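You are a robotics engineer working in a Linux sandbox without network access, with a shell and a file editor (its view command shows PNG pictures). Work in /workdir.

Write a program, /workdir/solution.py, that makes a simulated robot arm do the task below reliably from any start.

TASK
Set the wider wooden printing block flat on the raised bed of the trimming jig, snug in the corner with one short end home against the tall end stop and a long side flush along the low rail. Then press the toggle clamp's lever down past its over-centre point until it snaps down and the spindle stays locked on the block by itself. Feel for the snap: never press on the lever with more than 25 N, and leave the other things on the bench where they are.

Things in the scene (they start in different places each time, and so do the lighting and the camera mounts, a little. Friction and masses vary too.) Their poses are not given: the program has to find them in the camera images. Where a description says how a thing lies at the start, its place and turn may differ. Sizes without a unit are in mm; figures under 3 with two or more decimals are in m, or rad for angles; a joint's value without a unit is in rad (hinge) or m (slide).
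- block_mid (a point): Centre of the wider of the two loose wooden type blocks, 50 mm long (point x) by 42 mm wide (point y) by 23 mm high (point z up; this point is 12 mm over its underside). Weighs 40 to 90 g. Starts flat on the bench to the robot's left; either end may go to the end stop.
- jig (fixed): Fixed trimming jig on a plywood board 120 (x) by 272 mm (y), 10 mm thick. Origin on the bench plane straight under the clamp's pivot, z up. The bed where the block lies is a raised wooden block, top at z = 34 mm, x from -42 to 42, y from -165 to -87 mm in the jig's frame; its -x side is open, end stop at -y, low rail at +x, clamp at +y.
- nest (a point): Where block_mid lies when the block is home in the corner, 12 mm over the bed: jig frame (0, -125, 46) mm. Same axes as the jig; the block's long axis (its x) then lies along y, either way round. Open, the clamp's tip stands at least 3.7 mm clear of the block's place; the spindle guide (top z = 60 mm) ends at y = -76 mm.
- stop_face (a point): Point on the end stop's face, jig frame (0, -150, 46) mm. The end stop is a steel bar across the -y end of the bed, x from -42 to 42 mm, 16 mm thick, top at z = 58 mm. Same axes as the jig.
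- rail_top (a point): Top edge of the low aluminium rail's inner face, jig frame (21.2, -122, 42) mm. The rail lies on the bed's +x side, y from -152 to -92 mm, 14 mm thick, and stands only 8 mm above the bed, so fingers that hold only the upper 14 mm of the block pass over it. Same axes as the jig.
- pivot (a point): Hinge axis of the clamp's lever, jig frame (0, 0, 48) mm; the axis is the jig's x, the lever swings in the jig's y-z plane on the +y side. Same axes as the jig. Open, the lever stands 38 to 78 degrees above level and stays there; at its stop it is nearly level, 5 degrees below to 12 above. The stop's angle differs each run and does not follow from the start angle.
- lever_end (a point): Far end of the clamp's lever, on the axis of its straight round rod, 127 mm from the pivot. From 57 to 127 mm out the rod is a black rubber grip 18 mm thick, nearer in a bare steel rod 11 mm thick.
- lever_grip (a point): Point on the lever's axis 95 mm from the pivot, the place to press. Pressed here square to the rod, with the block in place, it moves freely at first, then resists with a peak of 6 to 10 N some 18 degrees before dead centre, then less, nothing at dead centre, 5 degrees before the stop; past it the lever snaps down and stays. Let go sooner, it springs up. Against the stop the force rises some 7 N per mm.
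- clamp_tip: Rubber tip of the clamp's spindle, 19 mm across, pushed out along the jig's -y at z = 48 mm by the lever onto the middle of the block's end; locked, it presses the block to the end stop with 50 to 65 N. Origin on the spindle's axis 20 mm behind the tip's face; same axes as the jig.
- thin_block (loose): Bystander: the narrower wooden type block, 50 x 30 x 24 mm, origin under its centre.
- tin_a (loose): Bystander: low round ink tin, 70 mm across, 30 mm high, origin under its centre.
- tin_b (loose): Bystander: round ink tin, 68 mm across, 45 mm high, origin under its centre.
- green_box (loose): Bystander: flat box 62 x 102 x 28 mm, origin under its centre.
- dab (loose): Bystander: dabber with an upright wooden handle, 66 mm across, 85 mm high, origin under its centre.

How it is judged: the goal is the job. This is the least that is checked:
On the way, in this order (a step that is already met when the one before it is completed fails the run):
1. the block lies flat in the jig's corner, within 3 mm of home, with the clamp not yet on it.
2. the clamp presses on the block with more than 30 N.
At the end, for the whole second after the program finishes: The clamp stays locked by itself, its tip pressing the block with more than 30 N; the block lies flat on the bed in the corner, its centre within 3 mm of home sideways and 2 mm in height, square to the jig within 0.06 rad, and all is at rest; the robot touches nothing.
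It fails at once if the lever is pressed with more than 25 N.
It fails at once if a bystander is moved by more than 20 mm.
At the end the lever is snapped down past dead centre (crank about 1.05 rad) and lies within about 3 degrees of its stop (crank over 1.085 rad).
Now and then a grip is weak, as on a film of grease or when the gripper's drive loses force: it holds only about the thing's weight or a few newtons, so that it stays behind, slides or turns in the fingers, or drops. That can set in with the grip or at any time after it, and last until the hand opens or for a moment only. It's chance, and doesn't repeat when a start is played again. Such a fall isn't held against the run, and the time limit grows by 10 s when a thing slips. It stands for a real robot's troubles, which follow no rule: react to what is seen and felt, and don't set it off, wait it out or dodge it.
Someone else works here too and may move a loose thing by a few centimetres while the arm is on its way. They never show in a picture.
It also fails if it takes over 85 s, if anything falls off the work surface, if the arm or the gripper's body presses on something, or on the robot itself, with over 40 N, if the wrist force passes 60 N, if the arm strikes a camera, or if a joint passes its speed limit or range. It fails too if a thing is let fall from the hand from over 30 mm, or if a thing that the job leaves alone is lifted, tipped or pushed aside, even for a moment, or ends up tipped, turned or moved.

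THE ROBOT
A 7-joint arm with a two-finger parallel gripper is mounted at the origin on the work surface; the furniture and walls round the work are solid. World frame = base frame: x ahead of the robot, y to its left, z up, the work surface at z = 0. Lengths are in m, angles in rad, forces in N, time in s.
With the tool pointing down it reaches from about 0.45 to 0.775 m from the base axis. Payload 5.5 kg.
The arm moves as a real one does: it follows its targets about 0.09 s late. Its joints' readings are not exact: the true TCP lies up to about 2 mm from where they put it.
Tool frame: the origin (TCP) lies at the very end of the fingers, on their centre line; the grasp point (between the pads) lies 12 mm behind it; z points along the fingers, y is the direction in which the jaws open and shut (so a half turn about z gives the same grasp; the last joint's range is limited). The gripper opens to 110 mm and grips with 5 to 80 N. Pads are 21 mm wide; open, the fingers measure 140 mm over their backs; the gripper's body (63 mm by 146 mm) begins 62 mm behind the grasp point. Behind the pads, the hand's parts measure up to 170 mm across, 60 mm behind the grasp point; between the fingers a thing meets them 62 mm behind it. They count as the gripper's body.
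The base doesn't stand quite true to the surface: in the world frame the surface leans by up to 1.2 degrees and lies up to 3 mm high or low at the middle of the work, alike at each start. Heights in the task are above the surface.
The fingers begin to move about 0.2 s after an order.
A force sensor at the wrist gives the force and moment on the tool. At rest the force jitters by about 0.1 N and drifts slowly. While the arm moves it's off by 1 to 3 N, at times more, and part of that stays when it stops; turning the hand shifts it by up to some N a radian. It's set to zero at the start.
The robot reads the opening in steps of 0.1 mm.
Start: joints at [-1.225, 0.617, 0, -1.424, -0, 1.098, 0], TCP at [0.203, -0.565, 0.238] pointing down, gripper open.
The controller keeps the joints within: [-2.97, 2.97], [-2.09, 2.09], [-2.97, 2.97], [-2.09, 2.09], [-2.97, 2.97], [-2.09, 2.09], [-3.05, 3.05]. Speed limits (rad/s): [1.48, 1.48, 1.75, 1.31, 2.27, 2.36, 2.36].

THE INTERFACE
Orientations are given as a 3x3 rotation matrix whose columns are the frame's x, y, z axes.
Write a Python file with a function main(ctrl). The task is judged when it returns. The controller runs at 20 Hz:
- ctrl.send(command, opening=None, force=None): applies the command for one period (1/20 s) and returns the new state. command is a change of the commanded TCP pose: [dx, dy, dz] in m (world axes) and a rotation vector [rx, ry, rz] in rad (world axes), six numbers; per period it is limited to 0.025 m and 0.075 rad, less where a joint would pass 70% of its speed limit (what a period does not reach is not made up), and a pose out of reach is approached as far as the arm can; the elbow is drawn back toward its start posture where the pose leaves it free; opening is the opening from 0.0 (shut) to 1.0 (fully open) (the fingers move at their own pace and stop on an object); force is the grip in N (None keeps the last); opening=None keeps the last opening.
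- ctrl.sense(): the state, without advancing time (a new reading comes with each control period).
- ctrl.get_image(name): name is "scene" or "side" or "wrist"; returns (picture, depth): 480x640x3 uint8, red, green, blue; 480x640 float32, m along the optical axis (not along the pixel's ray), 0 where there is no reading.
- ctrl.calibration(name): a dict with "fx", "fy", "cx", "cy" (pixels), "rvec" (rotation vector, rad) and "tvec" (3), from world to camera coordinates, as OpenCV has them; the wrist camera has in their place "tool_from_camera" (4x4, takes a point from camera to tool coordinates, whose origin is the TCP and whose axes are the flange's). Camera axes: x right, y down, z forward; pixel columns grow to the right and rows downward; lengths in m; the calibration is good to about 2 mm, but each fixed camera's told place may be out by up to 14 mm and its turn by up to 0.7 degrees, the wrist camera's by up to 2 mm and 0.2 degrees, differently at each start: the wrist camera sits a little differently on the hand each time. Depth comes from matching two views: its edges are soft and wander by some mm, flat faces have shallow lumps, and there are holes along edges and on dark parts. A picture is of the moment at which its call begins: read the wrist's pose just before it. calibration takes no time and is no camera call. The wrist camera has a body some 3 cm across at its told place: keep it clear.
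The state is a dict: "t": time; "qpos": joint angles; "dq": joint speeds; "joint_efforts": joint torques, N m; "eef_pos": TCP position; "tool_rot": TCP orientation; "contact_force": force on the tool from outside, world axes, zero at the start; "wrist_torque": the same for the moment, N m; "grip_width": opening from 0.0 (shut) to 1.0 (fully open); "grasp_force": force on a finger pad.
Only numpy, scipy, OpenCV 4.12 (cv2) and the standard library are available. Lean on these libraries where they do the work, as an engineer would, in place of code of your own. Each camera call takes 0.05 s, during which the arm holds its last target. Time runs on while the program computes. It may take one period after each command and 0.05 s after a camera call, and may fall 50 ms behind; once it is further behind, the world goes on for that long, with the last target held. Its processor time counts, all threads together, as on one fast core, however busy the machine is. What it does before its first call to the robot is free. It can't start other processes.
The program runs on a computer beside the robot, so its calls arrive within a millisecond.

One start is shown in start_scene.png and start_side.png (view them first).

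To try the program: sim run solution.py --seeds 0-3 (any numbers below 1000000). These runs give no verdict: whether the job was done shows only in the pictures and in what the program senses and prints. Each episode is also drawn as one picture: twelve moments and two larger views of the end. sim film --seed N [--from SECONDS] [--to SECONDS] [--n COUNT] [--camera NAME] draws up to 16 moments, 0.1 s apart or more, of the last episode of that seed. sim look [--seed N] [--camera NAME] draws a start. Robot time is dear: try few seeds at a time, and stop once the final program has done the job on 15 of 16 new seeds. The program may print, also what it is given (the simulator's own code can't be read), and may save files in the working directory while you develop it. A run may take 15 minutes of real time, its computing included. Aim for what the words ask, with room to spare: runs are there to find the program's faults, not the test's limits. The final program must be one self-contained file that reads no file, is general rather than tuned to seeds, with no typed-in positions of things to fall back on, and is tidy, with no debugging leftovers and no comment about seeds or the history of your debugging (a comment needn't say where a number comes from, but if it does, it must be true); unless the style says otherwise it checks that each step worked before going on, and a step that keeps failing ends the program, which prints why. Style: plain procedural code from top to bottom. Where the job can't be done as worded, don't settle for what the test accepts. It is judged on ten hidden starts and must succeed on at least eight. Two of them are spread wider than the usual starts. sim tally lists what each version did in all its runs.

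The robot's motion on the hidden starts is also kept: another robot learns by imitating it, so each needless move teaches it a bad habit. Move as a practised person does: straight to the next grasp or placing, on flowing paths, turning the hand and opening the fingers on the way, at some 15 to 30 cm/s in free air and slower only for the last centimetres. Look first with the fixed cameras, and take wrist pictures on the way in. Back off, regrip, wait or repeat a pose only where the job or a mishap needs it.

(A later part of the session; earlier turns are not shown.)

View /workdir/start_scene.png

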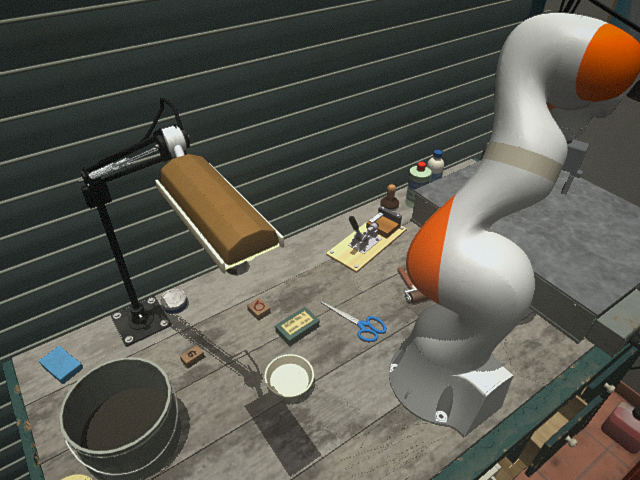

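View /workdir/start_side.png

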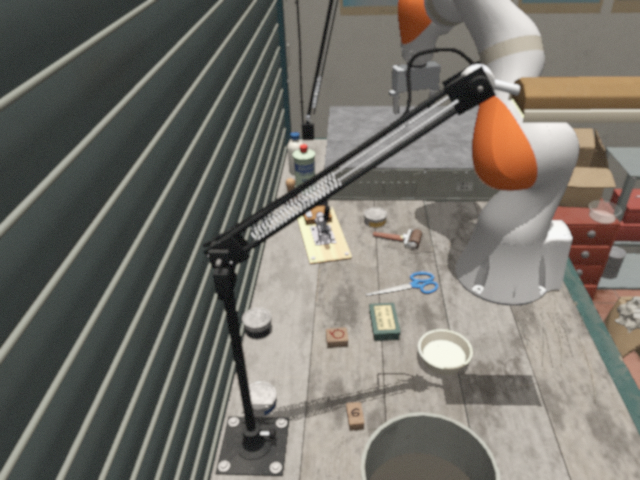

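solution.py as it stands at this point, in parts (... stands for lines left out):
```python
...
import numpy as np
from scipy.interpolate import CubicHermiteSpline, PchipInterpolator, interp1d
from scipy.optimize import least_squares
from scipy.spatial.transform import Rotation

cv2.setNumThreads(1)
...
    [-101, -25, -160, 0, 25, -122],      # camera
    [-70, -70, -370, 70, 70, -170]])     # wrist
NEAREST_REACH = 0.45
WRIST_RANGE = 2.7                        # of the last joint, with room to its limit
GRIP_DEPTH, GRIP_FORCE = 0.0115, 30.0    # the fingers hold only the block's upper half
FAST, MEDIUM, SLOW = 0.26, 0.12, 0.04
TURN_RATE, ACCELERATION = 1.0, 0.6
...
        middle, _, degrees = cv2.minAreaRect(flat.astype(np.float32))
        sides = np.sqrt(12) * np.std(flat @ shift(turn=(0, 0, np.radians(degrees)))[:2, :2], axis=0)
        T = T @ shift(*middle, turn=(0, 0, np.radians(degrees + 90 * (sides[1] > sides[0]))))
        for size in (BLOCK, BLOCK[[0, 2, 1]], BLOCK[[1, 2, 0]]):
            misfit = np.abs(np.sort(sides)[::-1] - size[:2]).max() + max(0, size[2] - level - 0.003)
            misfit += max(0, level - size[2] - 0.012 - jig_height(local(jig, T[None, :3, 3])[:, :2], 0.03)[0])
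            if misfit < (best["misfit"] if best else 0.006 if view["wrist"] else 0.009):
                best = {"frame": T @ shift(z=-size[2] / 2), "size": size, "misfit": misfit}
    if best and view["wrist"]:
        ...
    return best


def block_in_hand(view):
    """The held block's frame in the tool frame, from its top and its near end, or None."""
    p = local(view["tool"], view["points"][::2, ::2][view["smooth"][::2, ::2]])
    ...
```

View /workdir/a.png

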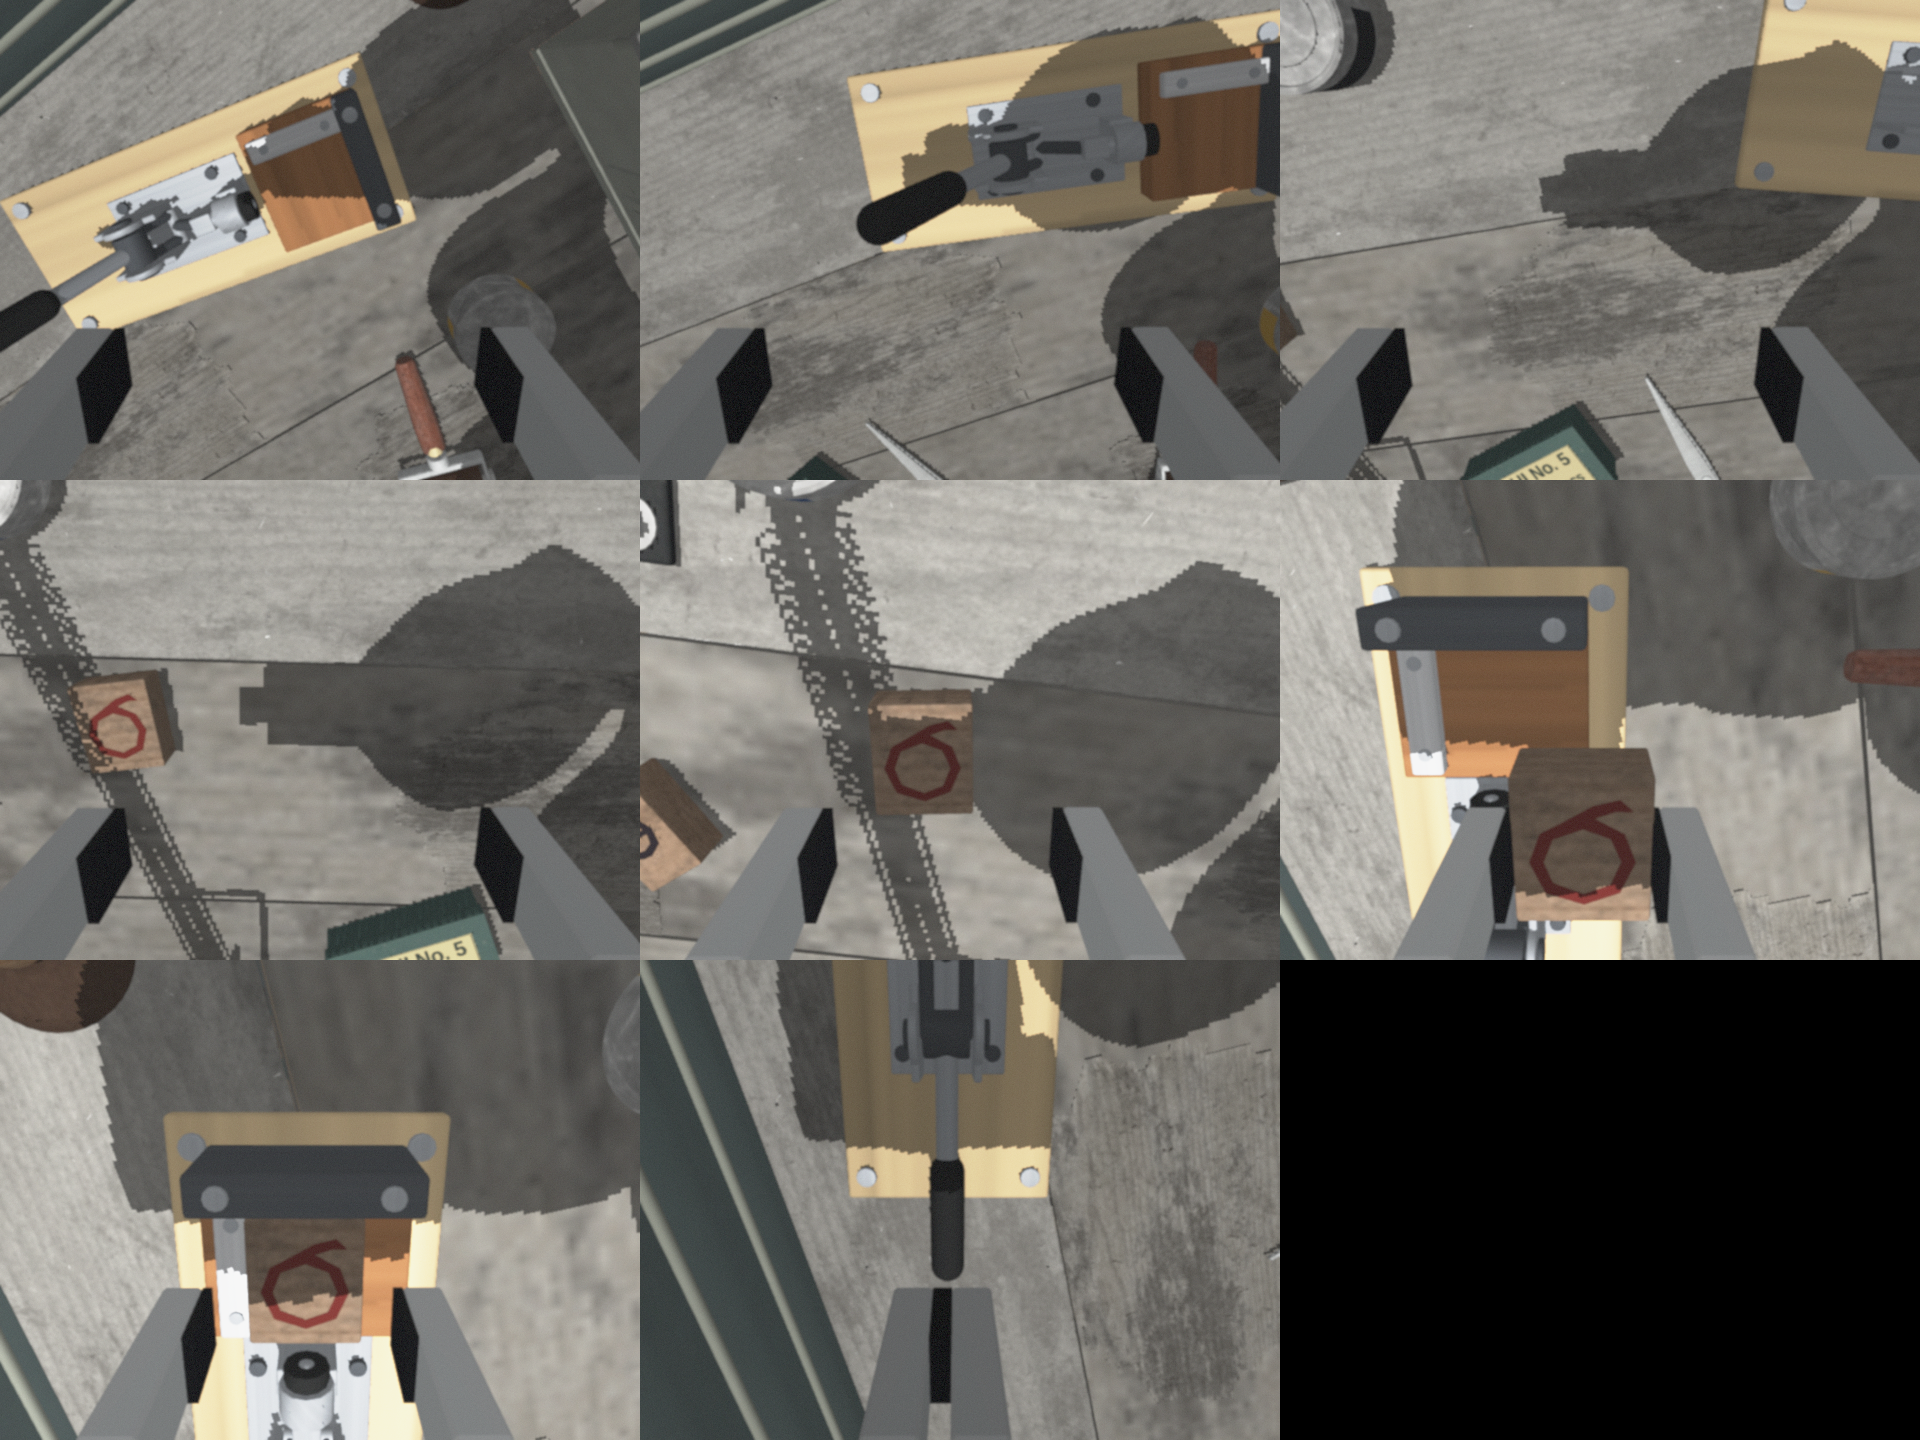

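```bash
cd /workdir; python3 - <<'E'
s=open('solution.py').read()
def rep(a,b):
    global s
    assert s.count(a)==1,(a,s.count(a)); s=s.replace(a,b)
rep("0.0115, 30.0 ","0.0115, 20.0 ")
rep("WRIST_RANGE = 2.7 ","WRIST_RANGE = 2.8 ")
rep("TRIES = 4","TRIES = 5")
rep('''        for size in (BLOCK, BLOCK[[0, 2, 1]], BLOCK[[1, 2, 0]]):
''','''        for size in (BLOCK, BLOCK[[0, 2, 1]], BLOCK[[1, 2, 0]]) if view["wrist"] else (BLOCK,):
''')
rep('''            misfit += max(0, level - size[2] - 0.012 - jig_height(local(jig, T[None, :3, 3])[:, :2], 0.03)[0])
''','')
a=s.index('def block_in_hand')
s=s[:a]+'''def points_between_fingers(view):
    """Pixels (every second row and column) that show what is held, and their places in the tool frame."""
    p = local(view["tool"], view["points"][::2, ::2])
    held = view["smooth"][::2, ::2] & (np.abs(p[..., 0]) < 0.05) & (np.abs(p[..., 1]) < 0.014)
    held &= np.abs(p[..., 2]) < 0.03
    return held, p[held]


def block_in_hand(view):
    """Frame, in the tool frame, of the block held by its long sides; None if it cannot be made out."""
    p = points_between_fingers(view)[1][:, [0, 2]]
    if len(p) < 150:
        return None
    p = p[::1 + len(p) // 300].astype(float)

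    def off_surface(guess):
        c, s = np.cos(guess[2]), np.sin(guess[2])
        return (np.abs((p - guess[:2]) @ [[c, s], [-s, c]]) - BLOCK[[0, 2]] / 2).max(axis=1)

    for pitch in (0.0, 0.35, -0.35):
        turn = shift(turn=(0, 0, -pitch))[:2, :2]
        start = turn @ (np.percentile(p @ turn, 4, axis=0) + BLOCK[[0, 2]] / 2)
        fit = least_squares(off_surface, [*start, pitch], loss="soft_l1", f_scale=0.0005,
                            x_scale=[1, 1, 40], max_nfev=12)
        print("  hand", len(p), (fit.x * 1e3).round(1), np.percentile(np.abs(fit.fun), 85))  #DBG
        if np.percentile(np.abs(fit.fun), 85) < 0.0015:
            return shift(fit.x[0], 0, fit.x[1], turn=(0, fit.x[2], 0)) @ DOWN
    return None


def letter_shows(view):
    """Whether the red letter is on the side of the held block that faces the camera."""
    colours = view["rgb"][::2, ::2][points_between_fingers(view)[0]] / view["white"]
    return np.count_nonzero(colours[:, 0] > 1.8 * colours[:, 1]) > 0.04 * len(colours)


# ---------------------------------------------------------------- keeping clear

def thinned(points, cell):
    keys = np.floor(points / cell).astype(np.int64) @ [1, 10 ** 4, 10 ** 8]
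    return points[np.unique(keys, return_index=True)[1]].astype(float)


def surroundings(view, jig, block):
    """Points in a fixed camera's view on all that stands up, except robot, jig and block."""
    seen = view["smooth"][::2, ::2] & (np.abs(view["height"][::2, ::2] - 0.35) < 0.338)
    p = view["points"][::2, ::2][seen]
    p = thinned(p[np.hypot(p[:, 0], p[:, 1]) < 1.0], 0.015)
    hand = view["tool"][:2, 3]
    share = np.clip(p[:, :2] @ hand / (hand @ hand), 0, 1)
    on_robot = np.linalg.norm(p[:, :2] - share[:, None] * hand, axis=1) < 0.25
    on_jig = np.all(np.abs(local(jig, p) - [0, -0.01, 0.1]) < [0.07, 0.18, 0.13], axis=1)
    on_block = np.linalg.norm(p - block["frame"][:3, 3], axis=1) < 0.05
    return p[~(on_robot | on_jig | on_block)]


def neighbours(view, block):
    """Points in a wrist view on what stands round the block as high as the fingertips go."""
    p = view["points"][::3, ::3][view["smooth"][::3, ::3]]
    p = p[local(block["frame"], p)[:, 2] > block["size"][2] / 2 - GRIP_DEPTH - 0.001]
    p = thinned(p, 0.005)
    on_hand = np.all(np.abs(local(view["tool"], p) + [0, 0, 0.06]) < [0.025, 0.09, 0.075], axis=1)
    on_block = np.all(np.abs(local(block["frame"], p)) < block["size"] / 2 + 0.003, axis=1)
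    return p[~(on_hand | on_block)]


def lever_points(scene):
    """Points on the skin of the lever."""
    out, around = np.meshgrid(np.linspace(0.03, LEVER_LENGTH + 0.007, 10), np.arange(4) * np.pi / 2)
    p = np.stack([GRIP_RADIUS * np.cos(around), out, GRIP_RADIUS * np.sin(around)], axis=-1)
    return local(np.linalg.inv(scene["jig"] @ shift(z=PIVOT_Z, turn=(scene["lever"], 0, 0))), p.reshape(-1, 3))


def obstacles(scene):
    """Points on the tall surroundings, the block's neighbours, the lever and the jig's upper parts."""
    xy = np.mgrid[-0.04:0.041:0.01, -0.165:0.016:0.01].reshape(2, -1).T
    upper = np.column_stack([xy, jig_height(xy)])[jig_height(xy) > 0.05]
    return np.vstack([scene["around"][scene["around"][:, 2] > 0.1], scene["beside"],
                      lever_points(scene), local(np.linalg.inv(scene["jig"]), upper)])


def clearance(poses, opening, points, holding=False):
    """Least distance, up to 30 mm, between the points and the hand in each of the poses."""
    inner, outer = opening / 2, opening / 2 + FINGER_THICKNESS
    boxes = [*HAND_BOXES, [-PAD_HALF, inner, -0.072, PAD_HALF, outer, 0],
             [-PAD_HALF, -outer, -0.072, PAD_HALF, -inner, 0]]
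    if holding:
        boxes.append([-0.026, -inner, -0.012, 0.026, inner, 0.013])
    boxes = np.array(boxes)[:, None]
    poses, least = np.atleast_2d(poses), []
    for place, rotation in zip(poses[:, :3], rotation_of(poses).as_matrix()):
        p = (points - place) @ rotation
        p = p[(np.abs(p[:, 0]) < 0.135) & (np.abs(p[:, 1]) < 0.105) & (np.abs(p[:, 2] + 0.18) < 0.225)]
        gap = np.maximum(np.maximum(boxes[..., :3] - p, p - boxes[..., 3:]), 0)
        least.append(np.linalg.norm(gap, axis=2).min(initial=0.03))
    return np.array(least)


def choose_grasp(arm, scene):
    """The grasp with room round it that needs the least turning.

    A block that lies flat is taken by its long sides, ready for the jig.  One that stands on edge,
    or has no room for that, is taken by its ends, to be laid down again.
    """
    block, things = scene["block"], obstacles(scene)
    flat = block["size"][2] == BLOCK[2]
    best = None
    for axis in (1, 0) if flat else (0,):
        for spare, slide in ((0.024, 0), (0.014, 0), (0.009, 0), (0.012, 0.009), (0.012, -0.009)):
            for turn in np.array([0, np.pi]) + (1 - axis) * np.pi / 2:
                T = (block["frame"] @ shift(turn=(0, 0, turn))
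                     @ shift(slide * flat, 0, block["size"][2] / 2 - GRIP_DEPTH) @ DOWN)
                pose, opening = pose_of(T), block["size"][axis] + spare
                if abs(last_joint(pose)) > WRIST_RANGE:
                    continue
                room = clearance(pose, opening, things)[0]
                merit = min(room, spare / 2) - 0.002 * abs(pose[5] - arm["pose"][5]) - 0.1 * abs(slide)
                if room > 0.003 and (best is None or merit > best["merit"]):
                    best = {"pose": pose, "opening": opening, "merit": merit, "ready": flat and axis == 1,
                            "size": block["size"][[1 - axis, axis, 2]],
                            "held": shift(-slide * flat, 0, block["size"][2] / 2 - GRIP_DEPTH) @ DOWN}
            if best and best["merit"] > 0.006:
                break
        if best:
            return best
    raise RuntimeError("there is no room for the fingers round the block")


# ---------------------------------------------------------------- moving

def step(arm, pose):
    """Send the hand toward the pose for one period."""
    change = pose - arm["pose"]
    share = min(1.0, 0.024 / max(np.linalg.norm(change[:3]), 1e-9),
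                0.073 / max(np.linalg.norm(change[3:]), 1e-9))
    pose = arm["pose"] + share * change
    turn = (rotation_of(pose) * rotation_of(arm["pose"]).inv()).as_rotvec()
    arm["state"] = arm["ctrl"].send(np.r_[share * change[:3], turn],
                                    opening=arm["opening"] / FULL_OPENING, force=GRIP_FORCE)
    arm.update(pose=pose, velocity=np.zeros(6), late=0.0)
    LOG.append((pose, arm["state"]))  #DBG
    return arm["state"]


def step_along(arm, path, interval):
    path["clock"] += interval
    state = step(arm, path["at"](path["clock"]))
    arm["velocity"] = (path["at"](path["clock"] + 0.01) - path["at"](path["clock"] - 0.01)) / 0.02
    return state


def halt(arm):
    """Take the target back to where the hand is, which also takes the load off a contact."""
    step(arm, np.r_[arm["state"]["eef_pos"], arm["pose"][3:]])


def settle(arm, periods):
    """Hold still; if the controller has dropped part of a move, count from where the hand is."""
    for _ in range(periods):
        step(arm, arm["pose"])
    reached = pose_of(tool_frame(arm["state"]))
    if np.linalg.norm(reached[:3] - arm["pose"][:3]) > 0.002 or abs(reached[5] - arm["pose"][5]) > 0.01:
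        print("  resync", reached - arm["pose"])  #DBG
        arm["pose"] = reached


def plan(arm, poses, speeds, end_speed=0.0):
    """A smooth path from the present motion through the poses, with a top speed for each leg.

    A pose may be given as a place only: the hand then turns evenly on its way through it.
    """
    poses = [arm["pose"], *poses]
    places = np.array([pose[:3] for pose in poses])
    way = np.r_[0, np.cumsum(np.linalg.norm(np.diff(places, axis=0), axis=1) + 1e-6)]
    given = [i for i, pose in enumerate(poses) if len(pose) == 6]
    poses = np.hstack([places, interp1d(way[given], [poses[i][3:] for i in given], axis=0)(way)])
    metric = np.array([1, 1, 1, 0.1, 0.1, 0.1])
    knots = np.r_[0, np.cumsum(np.linalg.norm(np.diff(poses, axis=0) * metric, axis=1) + 1e-6)]
    tangents = PchipInterpolator(knots, poses)(knots, 1)
    tangents[-1] = (poses[-1] - poses[-2]) / (knots[-1] - knots[-2])
    pace = np.linalg.norm(arm["velocity"] * metric)
    if pace > 0.02:
        tangents[0] = arm["velocity"] / pace
    curve = CubicHermiteSpline(knots, poses, tangents)

    u = np.linspace(0, knots[-1], 12 + int(knots[-1] / 0.004))
    slope, bend = curve(u, 1), curve(u, 2)
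    stretch = np.linalg.norm(slope * metric, axis=1) + 1e-6
    leg = np.minimum(np.searchsorted(knots, u, side="right") - 1, len(speeds) - 1)
    rate = np.min([np.asarray(speeds)[leg] / (np.linalg.norm(slope[:, :3], axis=1) + 1e-6),
                   TURN_RATE / (np.linalg.norm(slope[:, 3:], axis=1) + 1e-6),
                   np.sqrt(2 * ACCELERATION / (np.linalg.norm(bend * metric, axis=1) + 1e-6))], axis=0)
    speed, length = rate * stretch, np.diff(u) * (stretch[1:] + stretch[:-1]) / 2
    speed[0], speed[-1] = pace, end_speed
    for i in range(len(u) - 2, 0, -1):
        speed[i] = min(speed[i], np.sqrt(speed[i + 1] ** 2 + 2 * ACCELERATION * length[i]))
    for i in range(1, len(u)):
        speed[i] = min(speed[i], np.sqrt(speed[i - 1] ** 2 + 2 * ACCELERATION * length[i - 1]))
    times = np.r_[0, np.cumsum(2 * length / (speed[1:] + speed[:-1]))]
    return {"poses": curve(u), "times": times, "arrivals": np.interp(knots[1:], u, times), "clock": arm["late"],
            "at": interp1d(times, curve(u), axis=0, bounds_error=False, fill_value=(poses[0], poses[-1]))}


def clearest(paths, opening, things, holding=False):
    """The first of the paths that keeps well clear of the things between its ends, or else the best."""
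    best = (-1.0, None)
    for path in paths:
        poses = np.vstack([path["poses"][:-1:4], path["poses"][-1]])
        room = clearance(poses, opening, things, holding)
        wanted = np.minimum(*(room[end] + 0.2 * np.linalg.norm(poses[:, :3] - poses[end, :3], axis=1)
                              for end in (0, -1)))
        margin = np.min(room - np.minimum(wanted - 0.005, 0.018))
        if margin >= 0:
            return path
        best = max(best, (margin, path), key=lambda pair: pair[0])
    print("  tight path", best[0])  #DBG
    return best[1]


def follow(arm, path, until=np.inf, stop=None):
    """Move along the path up to a time on it.  False if stop(state) broke the move off."""
    while path["clock"] < min(until, path["arrivals"][-1]):
        state = step_along(arm, path, PERIOD)
        if stop is not None and stop(state):
            return False
    return True


def glance(arm, path):
    """A wrist picture in passing.  The steps before and after make up for the period it takes."""
    step_along(arm, path, 1.5 * PERIOD)
    arm["late"] = 0.5 * PERIOD
    path["clock"] += arm["late"]
    view = take_view(arm["ctrl"], "wrist")
    VIEWS.append((arm["state"], view))  #DBG
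    return view


def opening_of(state):
    return state["grip_width"] * FULL_OPENING


def bump_guard(arm):
    """A stop test for follow(): the hand has run into something."""
    before = np.array(arm["state"]["contact_force"])
    return lambda state: np.linalg.norm(state["contact_force"] - before) > 9.0


def touch_down(arm, up, speed, travel):
    """Lower the hand until what it holds rests on something, or by the travel at most."""
    zero = np.array(arm["state"]["contact_force"])
    for _ in range(int(travel / (speed * PERIOD))):
        state = step(arm, arm["pose"] - np.r_[up * speed * PERIOD, 0, 0, 0])
        if (state["contact_force"] - zero) @ up > 2.5:
            print("  down", _ * speed * PERIOD, (state["contact_force"] - zero).round(1))  #DBG
            halt(arm)
            return


def let_go(arm, opening):
    arm["opening"] = opening
    for _ in range(20):
        if opening_of(step(arm, arm["pose"])) > opening - 0.004:
            return
    raise RuntimeError("the fingers do not open")


# ---------------------------------------------------------------- the steps of the job

def survey(ctrl):
    """Rough places of the jig, the block and the surroundings, from the fixed cameras."""
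    for _ in range(TRIES):
        views = [take_view(ctrl, name) for name in ("scene", "side")]
        score, jig = max((match_jig(view, [0, 0], 0.8, np.radians(np.arange(0, 360, 8)), 0.01)
                          for view in views), key=lambda match: match[0])
        block = block_in_views(views, jig) if score > 0.25 else None
        if block:
            return {"jig": jig, "block": block, "beside": np.zeros((0, 3)),
                    "around": np.vstack([surroundings(view, jig, block) for view in views])}
    raise RuntimeError("the fixed cameras do not show both the jig and the wide block")


def block_in_views(views, jig):
    blocks = [find_block(view, jig) for view in views]
    return min(filter(None, blocks), key=lambda block: block["misfit"], default=None)


def pass_over_jig(arm, scene):
    """Set off for the block by way of the jig, and measure the jig and its lever in passing."""
    height = arm["pose"][2]
    over = np.r_[(scene["jig"] @ [0, -0.04, 0, 1])[:2], height]
    over[:2] *= np.clip(np.hypot(*over[:2]), NEAREST_REACH + 0.02, NEAREST_REACH + 0.07) / np.hypot(*over[:2])
    halfway = (arm["pose"][:3] + over) / 2
    halfway[:2] *= max(1, (NEAREST_REACH + 0.04) / np.hypot(*halfway[:2]))
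    ways = [pose_of(scene["block"]["frame"] @ shift(turn=(0, 0, turn)) @ DOWN) for turn in (0, np.pi)]
    goal = min((pose for pose in ways if abs(last_joint(pose)) < WRIST_RANGE),
               key=lambda pose: abs(pose[5] - arm["pose"][5]))
    path = plan(arm, [halfway, over, raised(goal, height - goal[2])], [FAST] * 3)
    follow(arm, path, until=path["arrivals"][1] - 0.1)
    for _ in range(TRIES):
        view = glance(arm, path)
        score, jig = match_jig(view, (scene["jig"] @ [0, NEST_Y, 0, 1])[:2], 0.06,
                               yaw_of(scene["jig"]) + np.radians(np.arange(-15, 16, 3)), 0.005)
        if score > 0.3:
            jig, fixed = fit_edges(view, jig, JIG_EDGES)
            lever = lever_angle(view, jig)
            print("jig", round(score, 2), jig[:3, 3].round(3), round(np.degrees(yaw_of(jig)), 1), fixed, lever and np.degrees(lever))  #DBG
            if fixed and lever is not None:
                scene.update(jig=jig, lever=lever)
                return
    raise RuntimeError("the wrist camera cannot make out the jig and its lever")


def come_over_block(arm, scene):
    """Come in to just over the block, following it with the wrist camera.  Gives the grasp, or None."""
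    scene["beside"] = np.zeros((0, 3))
    grasp, block = choose_grasp(arm, scene), None
    for looks in range(12):
        pose = grasp["pose"]
        above = arm["pose"][2] - pose[2]
        aside = np.linalg.norm((arm["pose"] - pose) * [1, 1, 0, 0.04, 0.04, 0.04])
        if looks and above < 0.055 and aside < (0.006 if block else 0.015):
            break
        rises = [rise for rise in (0.04, 0.08, 0.12, 0.16, 0.2) if rise < above + aside - 0.02] or [0.035]
        path = clearest((plan(arm, [raised(pose, rise), pose], [FAST, MEDIUM if rise < 0.05 else FAST])
                         for rise in rises), grasp["opening"], obstacles(scene))
        # Look once the block comes into view, and a last time before the fingers reach it.
        togo = np.linalg.norm(path["poses"][:, :3] - pose[:3], axis=1)
        in_view = np.linalg.norm(path["poses"][:, :2] - pose[:2], axis=1) < 0.085
        first, last = path["times"][np.argmax(in_view)], path["times"][np.flatnonzero(togo > 0.045).max(initial=0)]
        arm["opening"] = grasp["opening"]
        follow(arm, path, until=(first if looks == 0 and 0.1 < first < last - 0.25 else last) - PERIOD)
        view = glance(arm, path)
        block = find_block(view, scene["jig"])
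        print(" look", round(arm["state"]["t"], 2), arm["pose"][[0, 1, 2, 5]].round(3), block and ((block["frame"][:3, 3] * 1e3).round(1), round(float(np.degrees(yaw_of(block["frame"]))) % 180, 1), round(float(block["frame"][2, 2]), 3), block["size"][2], round(float(block["misfit"]), 4)))  #DBG
        if block:
            scene.update(block=block, beside=thinned(np.vstack([scene["beside"], neighbours(view, block)]), 0.005))
            grasp = choose_grasp(arm, scene)
    else:
        return None
    return grasp if block else None


def grip_block(arm, grasp):
    """Go down the last centimetres and shut the fingers.  True if they hold the block firmly."""
    pose, arm["opening"] = grasp["pose"], grasp["opening"]
    path = plan(arm, [raised(pose, 0.6 * (arm["pose"][2] - pose[2])), pose], [MEDIUM, 2 * SLOW])
    if not follow(arm, path, until=path["arrivals"][1] - 0.1, stop=bump_guard(arm)):
        halt(arm)
        return False
    arm["opening"] = 0.0
    follow(arm, path)
    for _ in range(25):
        before, now = opening_of(arm["state"]), opening_of(step(arm, arm["pose"]))
        if now < grasp["opening"] - 0.003 and abs(now - before) < 0.0003:
            break
    settle(arm, 0)
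    print("gripped", round(arm["state"]["t"], 2), grasp["opening"], round(grasp["merit"], 4), grasp["ready"], round(now, 4), round(arm["state"]["grasp_force"], 1))  #DBG
    if abs(now - grasp["size"][1]) < 0.003 and arm["state"]["grasp_force"] > 0.4 * GRIP_FORCE:
        return True
    let_go(arm, grasp["opening"])
    return False


def carry_to_nest(arm, scene, grasp):
    """Carry the block to just over its place on the bed.  False if it slips on the way."""
    def lost(state):
        return abs(opening_of(state) - BLOCK[1]) > 0.003

    def sits_well(view):
        held = block_in_hand(view)
        grasp["held"] = held
        return held is not None and abs(held[2, 0]) < 0.15 and held[2, 3] < 0.004 and abs(held[0, 3]) < 0.014

    def hand_for(x, y, above_bed):
        block = scene["jig"] @ shift(x, y, BED_Z + above_bed + BLOCK[2] / 2) @ ALONG_JIG
        return pose_of(block @ np.linalg.inv(grasp["held"]))

    # Keep low: pass beside the lever where the arm reaches, else over it.
    y = NEST_Y + 0.0018                  # halves the least gap between end stop and clamp
    _, lever_y, lever_z = local(scene["jig"], lever_points(scene)).max(axis=0) - [0, 0, BED_Z]
    passes = [[]] if local(scene["jig"], arm["pose"][:3])[1] < 0.03 else []
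    for x in (-0.1, -0.07):
        place = hand_for(x, lever_y / 2, max(lever_z - 0.06, 0.045))[:3]
        if np.hypot(*place[:2]) > NEAREST_REACH - 0.005:
            passes.append([place])
    passes.append([hand_for(0, along, lever_z + 0.025)[:3] for along in (lever_y + 0.02, lever_y - 0.07)])
    entry = [hand_for(-0.025, y + 0.005, 0.04), hand_for(-0.003, y, 0.008)]
    path = clearest((plan(arm, [raised(arm["pose"], rise), *places, *entry], [FAST] * (len(places) + 2) + [MEDIUM])
                     for places in passes for rise in (0.03, 0.07, 0.12)), BLOCK[1], obstacles(scene), holding=True)

    for moment in (path["arrivals"][0], path["arrivals"][-2] - 0.2):
        if not follow(arm, path, until=moment, stop=lost):
            return False
        view = glance(arm, path)
        if not sits_well(view):
            return False
    jig, fixed = fit_edges(view, scene["jig"], JIG_EDGES)
    if fixed:
        scene["jig"] = jig
    path = plan(arm, [hand_for(-0.008, y, 0.028), hand_for(-0.002, y, 0.01), hand_for(-0.0015, y, 0.002)],
                [MEDIUM, 2 * SLOW, SLOW])
    bumped = bump_guard(arm)
    if follow(arm, path, stop=lambda state: lost(state) or bumped(state)):
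        return True
    halt(arm)
    return False


def seat_block(arm, scene):
    """Feel the block down onto the bed, slide it until rail and end stop both push back, and let go."""
    x, y, z = scene["jig"][:3, :3].T
    settle(arm, 2)
    zero = np.array(arm["state"]["contact_force"])
    touch_down(arm, z, 0.005, 0.004)
    axes, moved, push, travel = np.array([x, -y]), np.zeros(2), 4.0, 0.004
    for _ in range(40):
        felt = axes @ (zero - arm["state"]["contact_force"])
        if np.all((felt > 0.8 * push) | (moved > travel)):
            break
        move = 0.0003 * np.clip(1 - felt / push, -0.5, 1) * (moved <= travel)
        moved += move
        step(arm, arm["pose"] + np.r_[move @ axes, 0, 0, 0])
    print("  seated", _, (moved * 1e3).round(2), felt.round(1), round((arm["state"]["contact_force"] - zero) @ z, 1))  #DBG
    let_go(arm, BLOCK[1] + 0.014)


def pressing_pose(scene, angle, lift=0.0):
    """Pose in which the shut fingers' front edge lies on the lever's grip at the given angle."""
    edge = shift(z=PIVOT_Z, turn=(angle, 0, 0)) @ [0, PRESS_RADIUS, GRIP_RADIUS + lift, 1]
    return pose_of(scene["jig"] @ shift(0, edge[1] - PAD_HALF, edge[2]) @ ALONG_JIG @ DOWN)


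def way_to_lever(scene):
    return [pressing_pose(scene, scene["lever"], lift) for lift in (0.02, 0.004)]


def block_is_home(arm, scene):
    """Rise from the nest toward the lever, and check on the way that the block lies in the corner."""
    path = plan(arm, [raised(arm["pose"], 0.05), *way_to_lever(scene)], [FAST, FAST, MEDIUM])
    follow(arm, path, until=path["arrivals"][0] - 0.1)
    block = find_block(glance(arm, path), scene["jig"])
    if block is None or block["size"][2] != BLOCK[2]:
        return False
    T = np.linalg.inv(scene["jig"] @ shift(0, NEST_Y, BED_Z + BLOCK[2] / 2) @ ALONG_JIG) @ block["frame"]
    print("home", (T[:3, 3] * 1e3).round(1), T[1, 0].round(3), T[2, 2].round(4))  #DBG
    return bool(np.all(np.abs(T[:3, 3]) < 0.002) and abs(T[1, 0]) < 0.035 and T[2, 2] > np.cos(0.05))


def lay_down(arm, scene, grasp):
    """Put the held block on the nearest free patch of bench; one held on edge is tipped over, letter up."""
    path = plan(arm, [raised(arm["pose"], max(0.01, 0.06 - arm["pose"][2]))], [MEDIUM])
    if grasp["size"][2] == BLOCK[2]:
        leans = [0.0]
        turns = [0.0, 0.5, -0.5] if grasp["ready"] else np.arange(-2, 3) * np.pi / 4
    else:
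        follow(arm, path)
        leans = [-0.75 if letter_shows(glance(arm, path)) else 0.75]
        turns = np.arctan2(arm["pose"][1], arm["pose"][0]) + np.array([0.5, -0.5]) * np.pi - arm["pose"][5]
        turns = sorted((turns + np.pi) % (2 * np.pi) - np.pi, key=abs)
    jig, things = scene["jig"], np.vstack([obstacles(scene), scene["around"]])
    low = things[things[:, 2] < 0.3]
    spots = np.mgrid[-0.3:0.3:0.02, -0.3:0.7:0.02, 0:1].reshape(3, -1).T
    spots = local(np.linalg.inv(jig), spots[jig_height(spots[:, :2], 0.06) == 0])
    spots = spots[np.abs(np.hypot(spots[:, 0], spots[:, 1]) - NEAREST_REACH - 0.08) < 0.075]
    spots = spots[KDTree(low[:, :2]).query(spots[:, :2])[0] > 0.065]
    corners = grasp["size"] / 2 * (2 * np.indices((2, 2, 2)).reshape(3, -1).T - 1)
    for spot in spots[np.argsort(np.linalg.norm(spots - arm["pose"][:3], axis=1))][:40]:
        for turn in turns:
            yaw = arm["pose"][5] + turn
            T = frame(spot, [np.cos(yaw), np.sin(yaw), 0], jig[:3, 2]) @ DOWN @ shift(turn=(0, leans[0], 0))
            hang = 0.05
            if grasp["held"] is not None:
                hang = -local(np.linalg.inv(np.linalg.inv(frame(spot, [1, 0, 0], jig[:3, 2])) @ T @ grasp["held"]), corners)[:, 2].min()
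            pose = raised(pose_of(T), hang + 0.006)
            if abs(last_joint(pose)) > WRIST_RANGE - abs(leans[0]) or clearance(pose, FULL_OPENING / 2, things)[0] < 0.025:
                continue
            print("lay down", pose.round(3), hang, leans)  #DBG
            tops = [max(arm["pose"][2], pose[2] + 0.025) + rise for rise in (0.004, 0.04, 0.08, 0.13)]
            path = clearest((plan(arm, [raised(arm["pose"], top - arm["pose"][2]), raised(pose, top - pose[2]), pose],
                                  [MEDIUM, FAST, MEDIUM]) for top in tops), grasp["size"][1], things, holding=True)
            if follow(arm, path, stop=lambda state: opening_of(state) < 0.01):
                settle(arm, 2)
                touch_down(arm, jig[:3, 2], 0.012, hang - 0.003)
                let_go(arm, grasp["size"][1] + 0.02)
                settle(arm, 5)
            return
    raise RuntimeError("there is no free patch of bench to lay the block on")


def search_block(arm, scene):
    """Find the block again: from above where the hand is, then further round."""
    arm["opening"] = max(arm["opening"], BLOCK[0] + 0.02) if arm["pose"][2] > 0.08 else arm["opening"]
    here, things = arm["pose"].copy(), obstacles(scene)
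    places = [[*here[:2], max(here[2], 0.13)], [*here[:2], 0.24], (scene["jig"] @ [0, -0.08, 0.24, 1])[:3],
              (scene["jig"] @ [0, 0.15, 0.24, 1])[:3], scene["block"]["frame"][:3, 3] + [0, 0, 0.16]]
    for place in places:
        pose = np.r_[place, 0, 0, here[5]]
        pose[:2] *= max(1, NEAREST_REACH / np.hypot(*pose[:2]))
        pose[5] += last_joint(pose) - np.clip(last_joint(pose), -WRIST_RANGE, WRIST_RANGE)
        if clearance(pose, FULL_OPENING, things)[0] < 0.02:
            continue
        climb = max(pose[2] - arm["pose"][2], 0.02)
        path = clearest((plan(arm, [raised(arm["pose"], share * climb), raised(pose, 0.005)], [FAST, FAST])
                         for share in (0.5, 1.0)), opening_of(arm["state"]), things)
        follow(arm, path, until=path["arrivals"][0])
        arm["opening"] = FULL_OPENING
        follow(arm, path)
        settle(arm, 4)
        view = glance(arm, path)
        lever = lever_angle(view, scene["jig"])
        block = (find_block(view, scene["jig"])
                 or block_in_views([take_view(arm["ctrl"], name) for name in ("scene", "side")], scene["jig"]))
        print("search", pose.round(3), lever, block and block["frame"][:3, 3].round(3))  #DBG
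        if block:
            scene["block"] = block
            return
    raise RuntimeError("the block is nowhere to be seen")


def press_lever(arm, scene, to_stop):
    """Press the lever down along its arc until it is felt to snap away, or to meet its stop.

    Gives the angle that the fingers reached.
    """
    arm["opening"] = 0.0
    follow(arm, plan(arm, way_to_lever(scene), [FAST, 2 * SLOW], end_speed=SLOW))
    zero = np.array(arm["state"]["contact_force"])
    angle, speed = scene["lever"] + 0.004 / PRESS_RADIUS, SLOW
    felt, peak, valley = [], 0.0, np.inf
    while angle > np.radians(-8):
        past_peak = valley < np.inf
        wanted = 0.012 if past_peak or angle < np.radians(14) else 0.03 if angle < np.radians(42) else 0.07
        speed += np.clip(wanted - speed, -0.01, 0.005)
        angle -= speed * PERIOD / PRESS_RADIUS
        state = step(arm, pressing_pose(scene, angle))
        square = scene["jig"][:3, :3] @ [0, -np.sin(angle), np.cos(angle)]
        force = (state["contact_force"] - zero) @ square
        felt.append(force)
        if force > (16.0 if to_stop else 13.5) or force > valley + 4.0:
            print("  hard", force)  #DBG
            halt(arm)
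            break
        steady = np.median(felt[-3:])
        peak = max(peak, steady) if angle < np.radians(40) else peak
        if peak > 4.0 and steady < 0.65 * peak:
            valley = min(valley, steady)
        # Past dead centre the lever has run ahead: the force is gone, and stays so for 2 degrees.
        if not to_stop and past_peak and steady < peak - 4.0 and np.median(felt[-8:-5]) - steady < 0.4:
            break
    print("pressed", round(arm["state"]["t"], 2), round(np.degrees(angle), 1), round(peak, 1), np.round(felt[:4], 1), np.round(felt[-16:], 1))  #DBG
    return angle


def lever_stays_down(arm, scene, reached):
    """Lift the hand off the lever, and check on the way that the lever does not follow it."""
    path = plan(arm, [raised(arm["pose"], 0.08)], [FAST])
    follow(arm, path, until=path["arrivals"][0] - 0.25)
    lever = lever_angle(glance(arm, path), scene["jig"])
    follow(arm, path)
    print("lever", lever and np.degrees(lever))  #DBG
    if lever is None:
        raise RuntimeError("the wrist camera cannot make out the lever")
    scene["lever"] = lever
    return lever < min(reached + np.radians(4), np.radians(15))


def do_job(ctrl):
    state = ctrl.sense()
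    arm = {"ctrl": ctrl, "state": state, "pose": pose_of(tool_frame(state)), "velocity": np.zeros(6),
           "late": 0.0, "opening": FULL_OPENING}
    scene = survey(ctrl)
    pass_over_jig(arm, scene)

    for _ in range(TRIES):
        grasp = come_over_block(arm, scene)
        if grasp and grip_block(arm, grasp):
            if grasp["ready"] and carry_to_nest(arm, scene, grasp):
                seat_block(arm, scene)
                if block_is_home(arm, scene):
                    break
            elif still_holding(arm):
                lay_down(arm, scene, grasp)
        print("The block is not in the corner yet: looking for it again.", round(arm["state"]["t"], 2))
        search_block(arm, scene)
    else:
        raise RuntimeError("the block could not be set in the corner")

    for attempt in range(3):
        reached = press_lever(arm, scene, to_stop=attempt > 0)
        if lever_stays_down(arm, scene, reached):
            break
        print("The lever came up again.")
    else:
        raise RuntimeError("the clamp does not stay locked")
    print("The block is in the corner and the clamp is locked.")


def still_holding(arm):
    """Come to a stop, and tell whether there is anything between the fingers."""
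    velocity = arm["velocity"]
    for share in (0.75, 0.5, 0.25, 0.0) if velocity.any() else ():
        step(arm, arm["pose"] + share * velocity * PERIOD)
    return opening_of(arm["state"]) > 0.015


LOG, VIEWS = [], []  #DBG


def main(ctrl):
    try:
        do_job(ctrl)
    except RuntimeError as reason:
        print("Stopped:", reason)
    import pickle, time; pickle.dump((LOG, [(s, {"rgb": v["rgb"], "points": v["points"]}) for s, v in VIEWS]), open(f"d/run{LOG[-1][1]['t']:.3f}.pkl", "wb")); print("end", LOG[-1][1]["t"])  #DBG
'''
rep("from scipy.spatial.transform","from scipy.spatial import KDTree\nfrom scipy.spatial.transform")
open('solution.py','w').write(s)
E
sed -i "s|^f=sorted.*|f=glob.glob('d/run'+sys.argv[1]+'*')[0]|" v.py; rm d/run*; sim run solution.py --seeds 1-6
```

```text
seed 1: ran (19.51 s, 0.06 s of it while the program computed)
  peaks (forces smoothed over 0.04 s; joint_speed as a share of its limit): {'wrist_N': 13.43, 'joint_speed': 0.4}
  printed:
    jig 0.64 [0.489 0.048 0.   ] 12.0 True 72.5
     look 4.11 [0.4   0.285 0.137 3.01 ] (array([354.8, 342.9,   8. ]), 172.4, 1.0, np.float64(0.023), 0.0049)
     look 4.61 [0.355 0.343 0.05  3.009] (array([355.1, 343. ,   7.9]), 173.2, 1.0, np.float64(0.023), 0.0015)
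    gripped 5.41 0.066 0.012 True 0.0416 20.0
      hand 296 [ 0.6 -0.1 -2.3] 0.0006639143015863339
    The block is not in the corner yet: looking for it again. 6.31
    search [0.388 0.293 0.132 0.    0.    2.859] None [0.397 0.285 0.009]
     look 8.16 [0.397 0.285 0.046 1.913] (array([398.6, 283.2,   8.7]), 109.9, 1.0, np.float64(0.023), 0.0013)
    gripped 8.96 0.066 0.012 True 0.0416 20.0
      hand 296 [ 0.6 -0.1  2.3] 0.0007081252122468312
      hand 295 [ 0.7 -0.1  3.1] 0.000731994576102847
      down 0.0015 [-3.4  0.4 13.2]
      seated 5 [0.62 1.01] [5.2 3.3] 9.5
    home [-0.1 -0.5  0.7] 0.004 1.0
    pressed 17.46 11.9 10.6 [1.3 2.  1.8 3.3] [3.9 3.7 3.3 2.9 2.7 2.8 2.2 1.8 1.5 1.2 0.7 0.8 0.7 0.6 0.8 1.1]
    lever 11.5
    The block is in the corner and the clamp is locked.
    end 18.2083
seed 2: ran (16.47 s, 0.07 s of it while the program computed)
  peaks (forces smoothed over 0.04 s; joint_speed as a share of its limit): {'wrist_N': 10.02, 'joint_speed': 0.47}; upsets: ['block was moved 19 mm at 3.9 s']
  printed:
    jig 0.64 [0.507 0.041 0.   ] -11.9 True 73.0
     look 3.87 [0.507 0.241 0.15  2.613] None
     look 4.47 [0.503 0.317 0.036 2.672] (array([524.4, 295. ,   7.1]), 148.0, 1.0, np.float64(0.023), 0.0019)
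     look 4.57 [0.506 0.314 0.033 2.657] (array([524.4, 295. ,   7.2]), 147.9, 1.0, np.float64(0.023), 0.0018)
     look 4.67 [0.514 0.306 0.036 2.625] (array([524.6, 294.9,   7.2]), 147.8, 1.0, np.float64(0.023), 0.0019)
     look 4.77 [0.521 0.299 0.04  2.595] (array([524.5, 295. ,   7.2]), 147.8, 1.0, np.float64(0.023), 0.0017)
    gripped 5.57 0.066 0.012 True 0.0416 20.0
      hand 299 [ 0.4  0.1 -0.5] 0.0007856748338850053
      hand 292 [ 0.4 -0.  -3.3] 0.0007801073898289787
      down 0.00225 [-0.5  1.4  4.6]
      seated 16 [2.89 1.83] [3.9 4.7] 4.6
    home [-0.7 -1.1 -0.1] -0.004 1.0
    pressed 14.42 10.8 10.2 [0.9 0.8 1.1 2.3] [5.3 4.3 3.2 3.3 2.8 2.8 2.6 2.  1.8 1.4 1.3 0.9 0.8 1.  1.  1. ]
    lever 9.5
    The block is in the corner and the clamp is locked.
    end 15.1667
seed 3: ran (16.97 s, 0.12 s of it while the program computed)
  peaks (forces smoothed over 0.04 s; joint_speed as a share of its limit): {'wrist_N': 14.58, 'joint_speed': 0.46}; upsets: ['block was moved 25 mm at 3.2 s']
  printed:
    jig 0.63 [ 0.529 -0.12   0.002] 2.2 True 64.5
     look 3.77 [0.469 0.19  0.14  2.798] None
     look 4.27 [0.458 0.258 0.05  2.865] (array([447.3, 272.6,   8.3]), 162.4, 1.0, np.float64(0.023), 0.0016)
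     look 4.37 [0.454 0.263 0.045 2.853] (array([447.3, 272.7,   8.4]), 162.4, 1.0, np.float64(0.023), 0.0017)
     look 4.47 [0.449 0.27  0.044 2.838] (array([447.4, 272.7,   8.5]), 162.4, 1.0, np.float64(0.023), 0.0013)
    gripped 5.27 0.066 0.012 True 0.0416 20.0
      hand 296 [ 0.3 -0.1  4.8] 0.0008000504390827238
      hand 294 [ 0.3 -0.1  2.1] 0.0007422976442845376
      down 0.0005 [-0.3  0.8  4.7]
      seated 8 [2.01 2.13] [5.3 3.9] 7.0
    home [-0.6 -0.3  1.5] -0.002 1.0
    pressed 14.92 1.1 10.4 [0.3 1.3 0.9 2.8] [3.9 3.7 3.2 3.  2.7 2.4 2.1 1.7 1.3 1.  0.6 0.9 0.7 0.7 0.8 0.4]
    lever 0.5
    The block is in the corner and the clamp is locked.
    end 15.6667
seed 4: ran (6.77 s, 0.12 s of it while the program computed)
  peaks (forces smoothed over 0.04 s; joint_speed as a share of its limit): {'wrist_N': 5.56, 'joint_speed': 0.35}
  printed:
    jig 0.6 [ 0.528 -0.118  0.   ] 12.3 True 55.0
     look 4.12 [0.519 0.285 0.133 2.655] (array([533.4, 350.3,   4. ]), 147.4, 1.0, np.float64(0.023), 0.001)
     look 4.62 [0.533 0.35  0.044 2.573] (array([533.6, 350.5,   4.2]), 147.6, 1.0, np.float64(0.023), 0.0017)
     look 4.72 [0.528 0.354 0.041 2.575] (array([533.6, 350.6,   4.3]), 147.3, 1.0, np.float64(0.023), 0.0015)
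     look 4.82 [0.521 0.359 0.038 2.599] (array([533.8, 350.4,   4.3]), 147.7, 1.0, np.float64(0.023), 0.0014)
     look 4.92 [0.515 0.363 0.036 2.672] (array([533.7, 350.7,   4.2]), 147.8, 1.0, np.float64(0.023), 0.0014)
      tight path -0.003210963442977656
     look 5.02 [0.512 0.365 0.035 2.745] (array([533.7, 350.7,   4.2]), 147.8, 1.0, np.float64(0.023), 0.0014)
     look 5.12 [0.511 0.366 0.034 2.818] (array([533.9, 350.7,   4.3]), 147.5, 1.0, np.float64(0.023), 0.0016)
     look 5.22 [0.51  0.366 0.034 2.891] (array([533.9, 350.9,   4.3]), 147.9, 1.0, np.float64(0.023), 0.0014)
     look 5.32 [0.511 0.366 0.034 2.964] (array([533.9, 350.9,   4.2]), 147.7, 1.0, np.float64(0.023), 0.0015)
     look 5.42 [0.511 0.366 0.035 3.037] (array([533.9, 351. ,   4.2]), 147.9, 1.0, np.float64(0.023), 0.0013)
    Stopped: there is no room for the fingers round the block
    end 5.4167
seed 5: ran (5.05 s, 0.05 s of it while the program computed)
  peaks (forces smoothed over 0.04 s; joint_speed as a share of its limit): {'wrist_N': 6.09, 'joint_speed': 0.36}
  printed:
    jig 0.65 [ 0.482 -0.    -0.001] -5.1 True 62.0
     look 3.7 [0.504 0.214 0.15  3.569] (array([506.7, 284.7,   5.3]), 31.7, 1.0, np.float64(0.023), 0.0018)
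    Stopped: there is no room for the fingers round the block
    end 3.7
seed 6: ran (17.45 s)
  peaks (forces smoothed over 0.04 s; joint_speed as a share of its limit): {'wrist_N': 9.8, 'joint_speed': 0.48}
  printed:
    jig 0.59 [ 0.574 -0.066  0.002] -1.5 True 66.5
     look 4.4 [0.458 0.388 0.134 3.212] (array([437. , 450.9,   6.2]), 8.4, 1.0, np.float64(0.023), 0.0013)
     look 4.9 [0.437 0.451 0.046 3.288] (array([436.9, 451.3,   6.3]), 8.4, 1.0, np.float64(0.023), 0.0015)
    gripped 5.7 0.066 0.012 True 0.0416 20.0
      hand 299 [ 0.2 -0.1  4.8] 0.0007753490685413519
      hand 296 [ 0.1 -0.2  4.3] 0.0007132363528585769
      down 0.001 [-2.5  0.9  9.8]
      seated 13 [2.44 1.84] [4.6 3.8] 7.3
    home [-0.8 -0.5  1.2] 0.005 1.0
    pressed 15.4 7.4 9.5 [0.1 0.1 0.3 1. ] [ 3.1  2.8  2.4  2.   1.8  1.5  0.9  0.9  0.3 -0.1 -0.2 -0.2 -0.2 -0.1
     -0.  -0.3]
    lever 7.499999999999999
    The block is in the corner and the clamp is locked.
    end 16.15
seed 1 drawn, picture: /workdir/pics/film_24_1.png
seed 2 drawn, picture: /workdir/pics/film_24_2.png
seed 3 drawn, picture: /workdir/pics/film_24_3.png
seed 4 drawn, picture: /workdir/pics/film_24_4.png
seed 5 drawn, picture: /workdir/pics/film_24_5.png
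seed 6 drawn, picture: /workdir/pics/film_24_6.png
6 run
```

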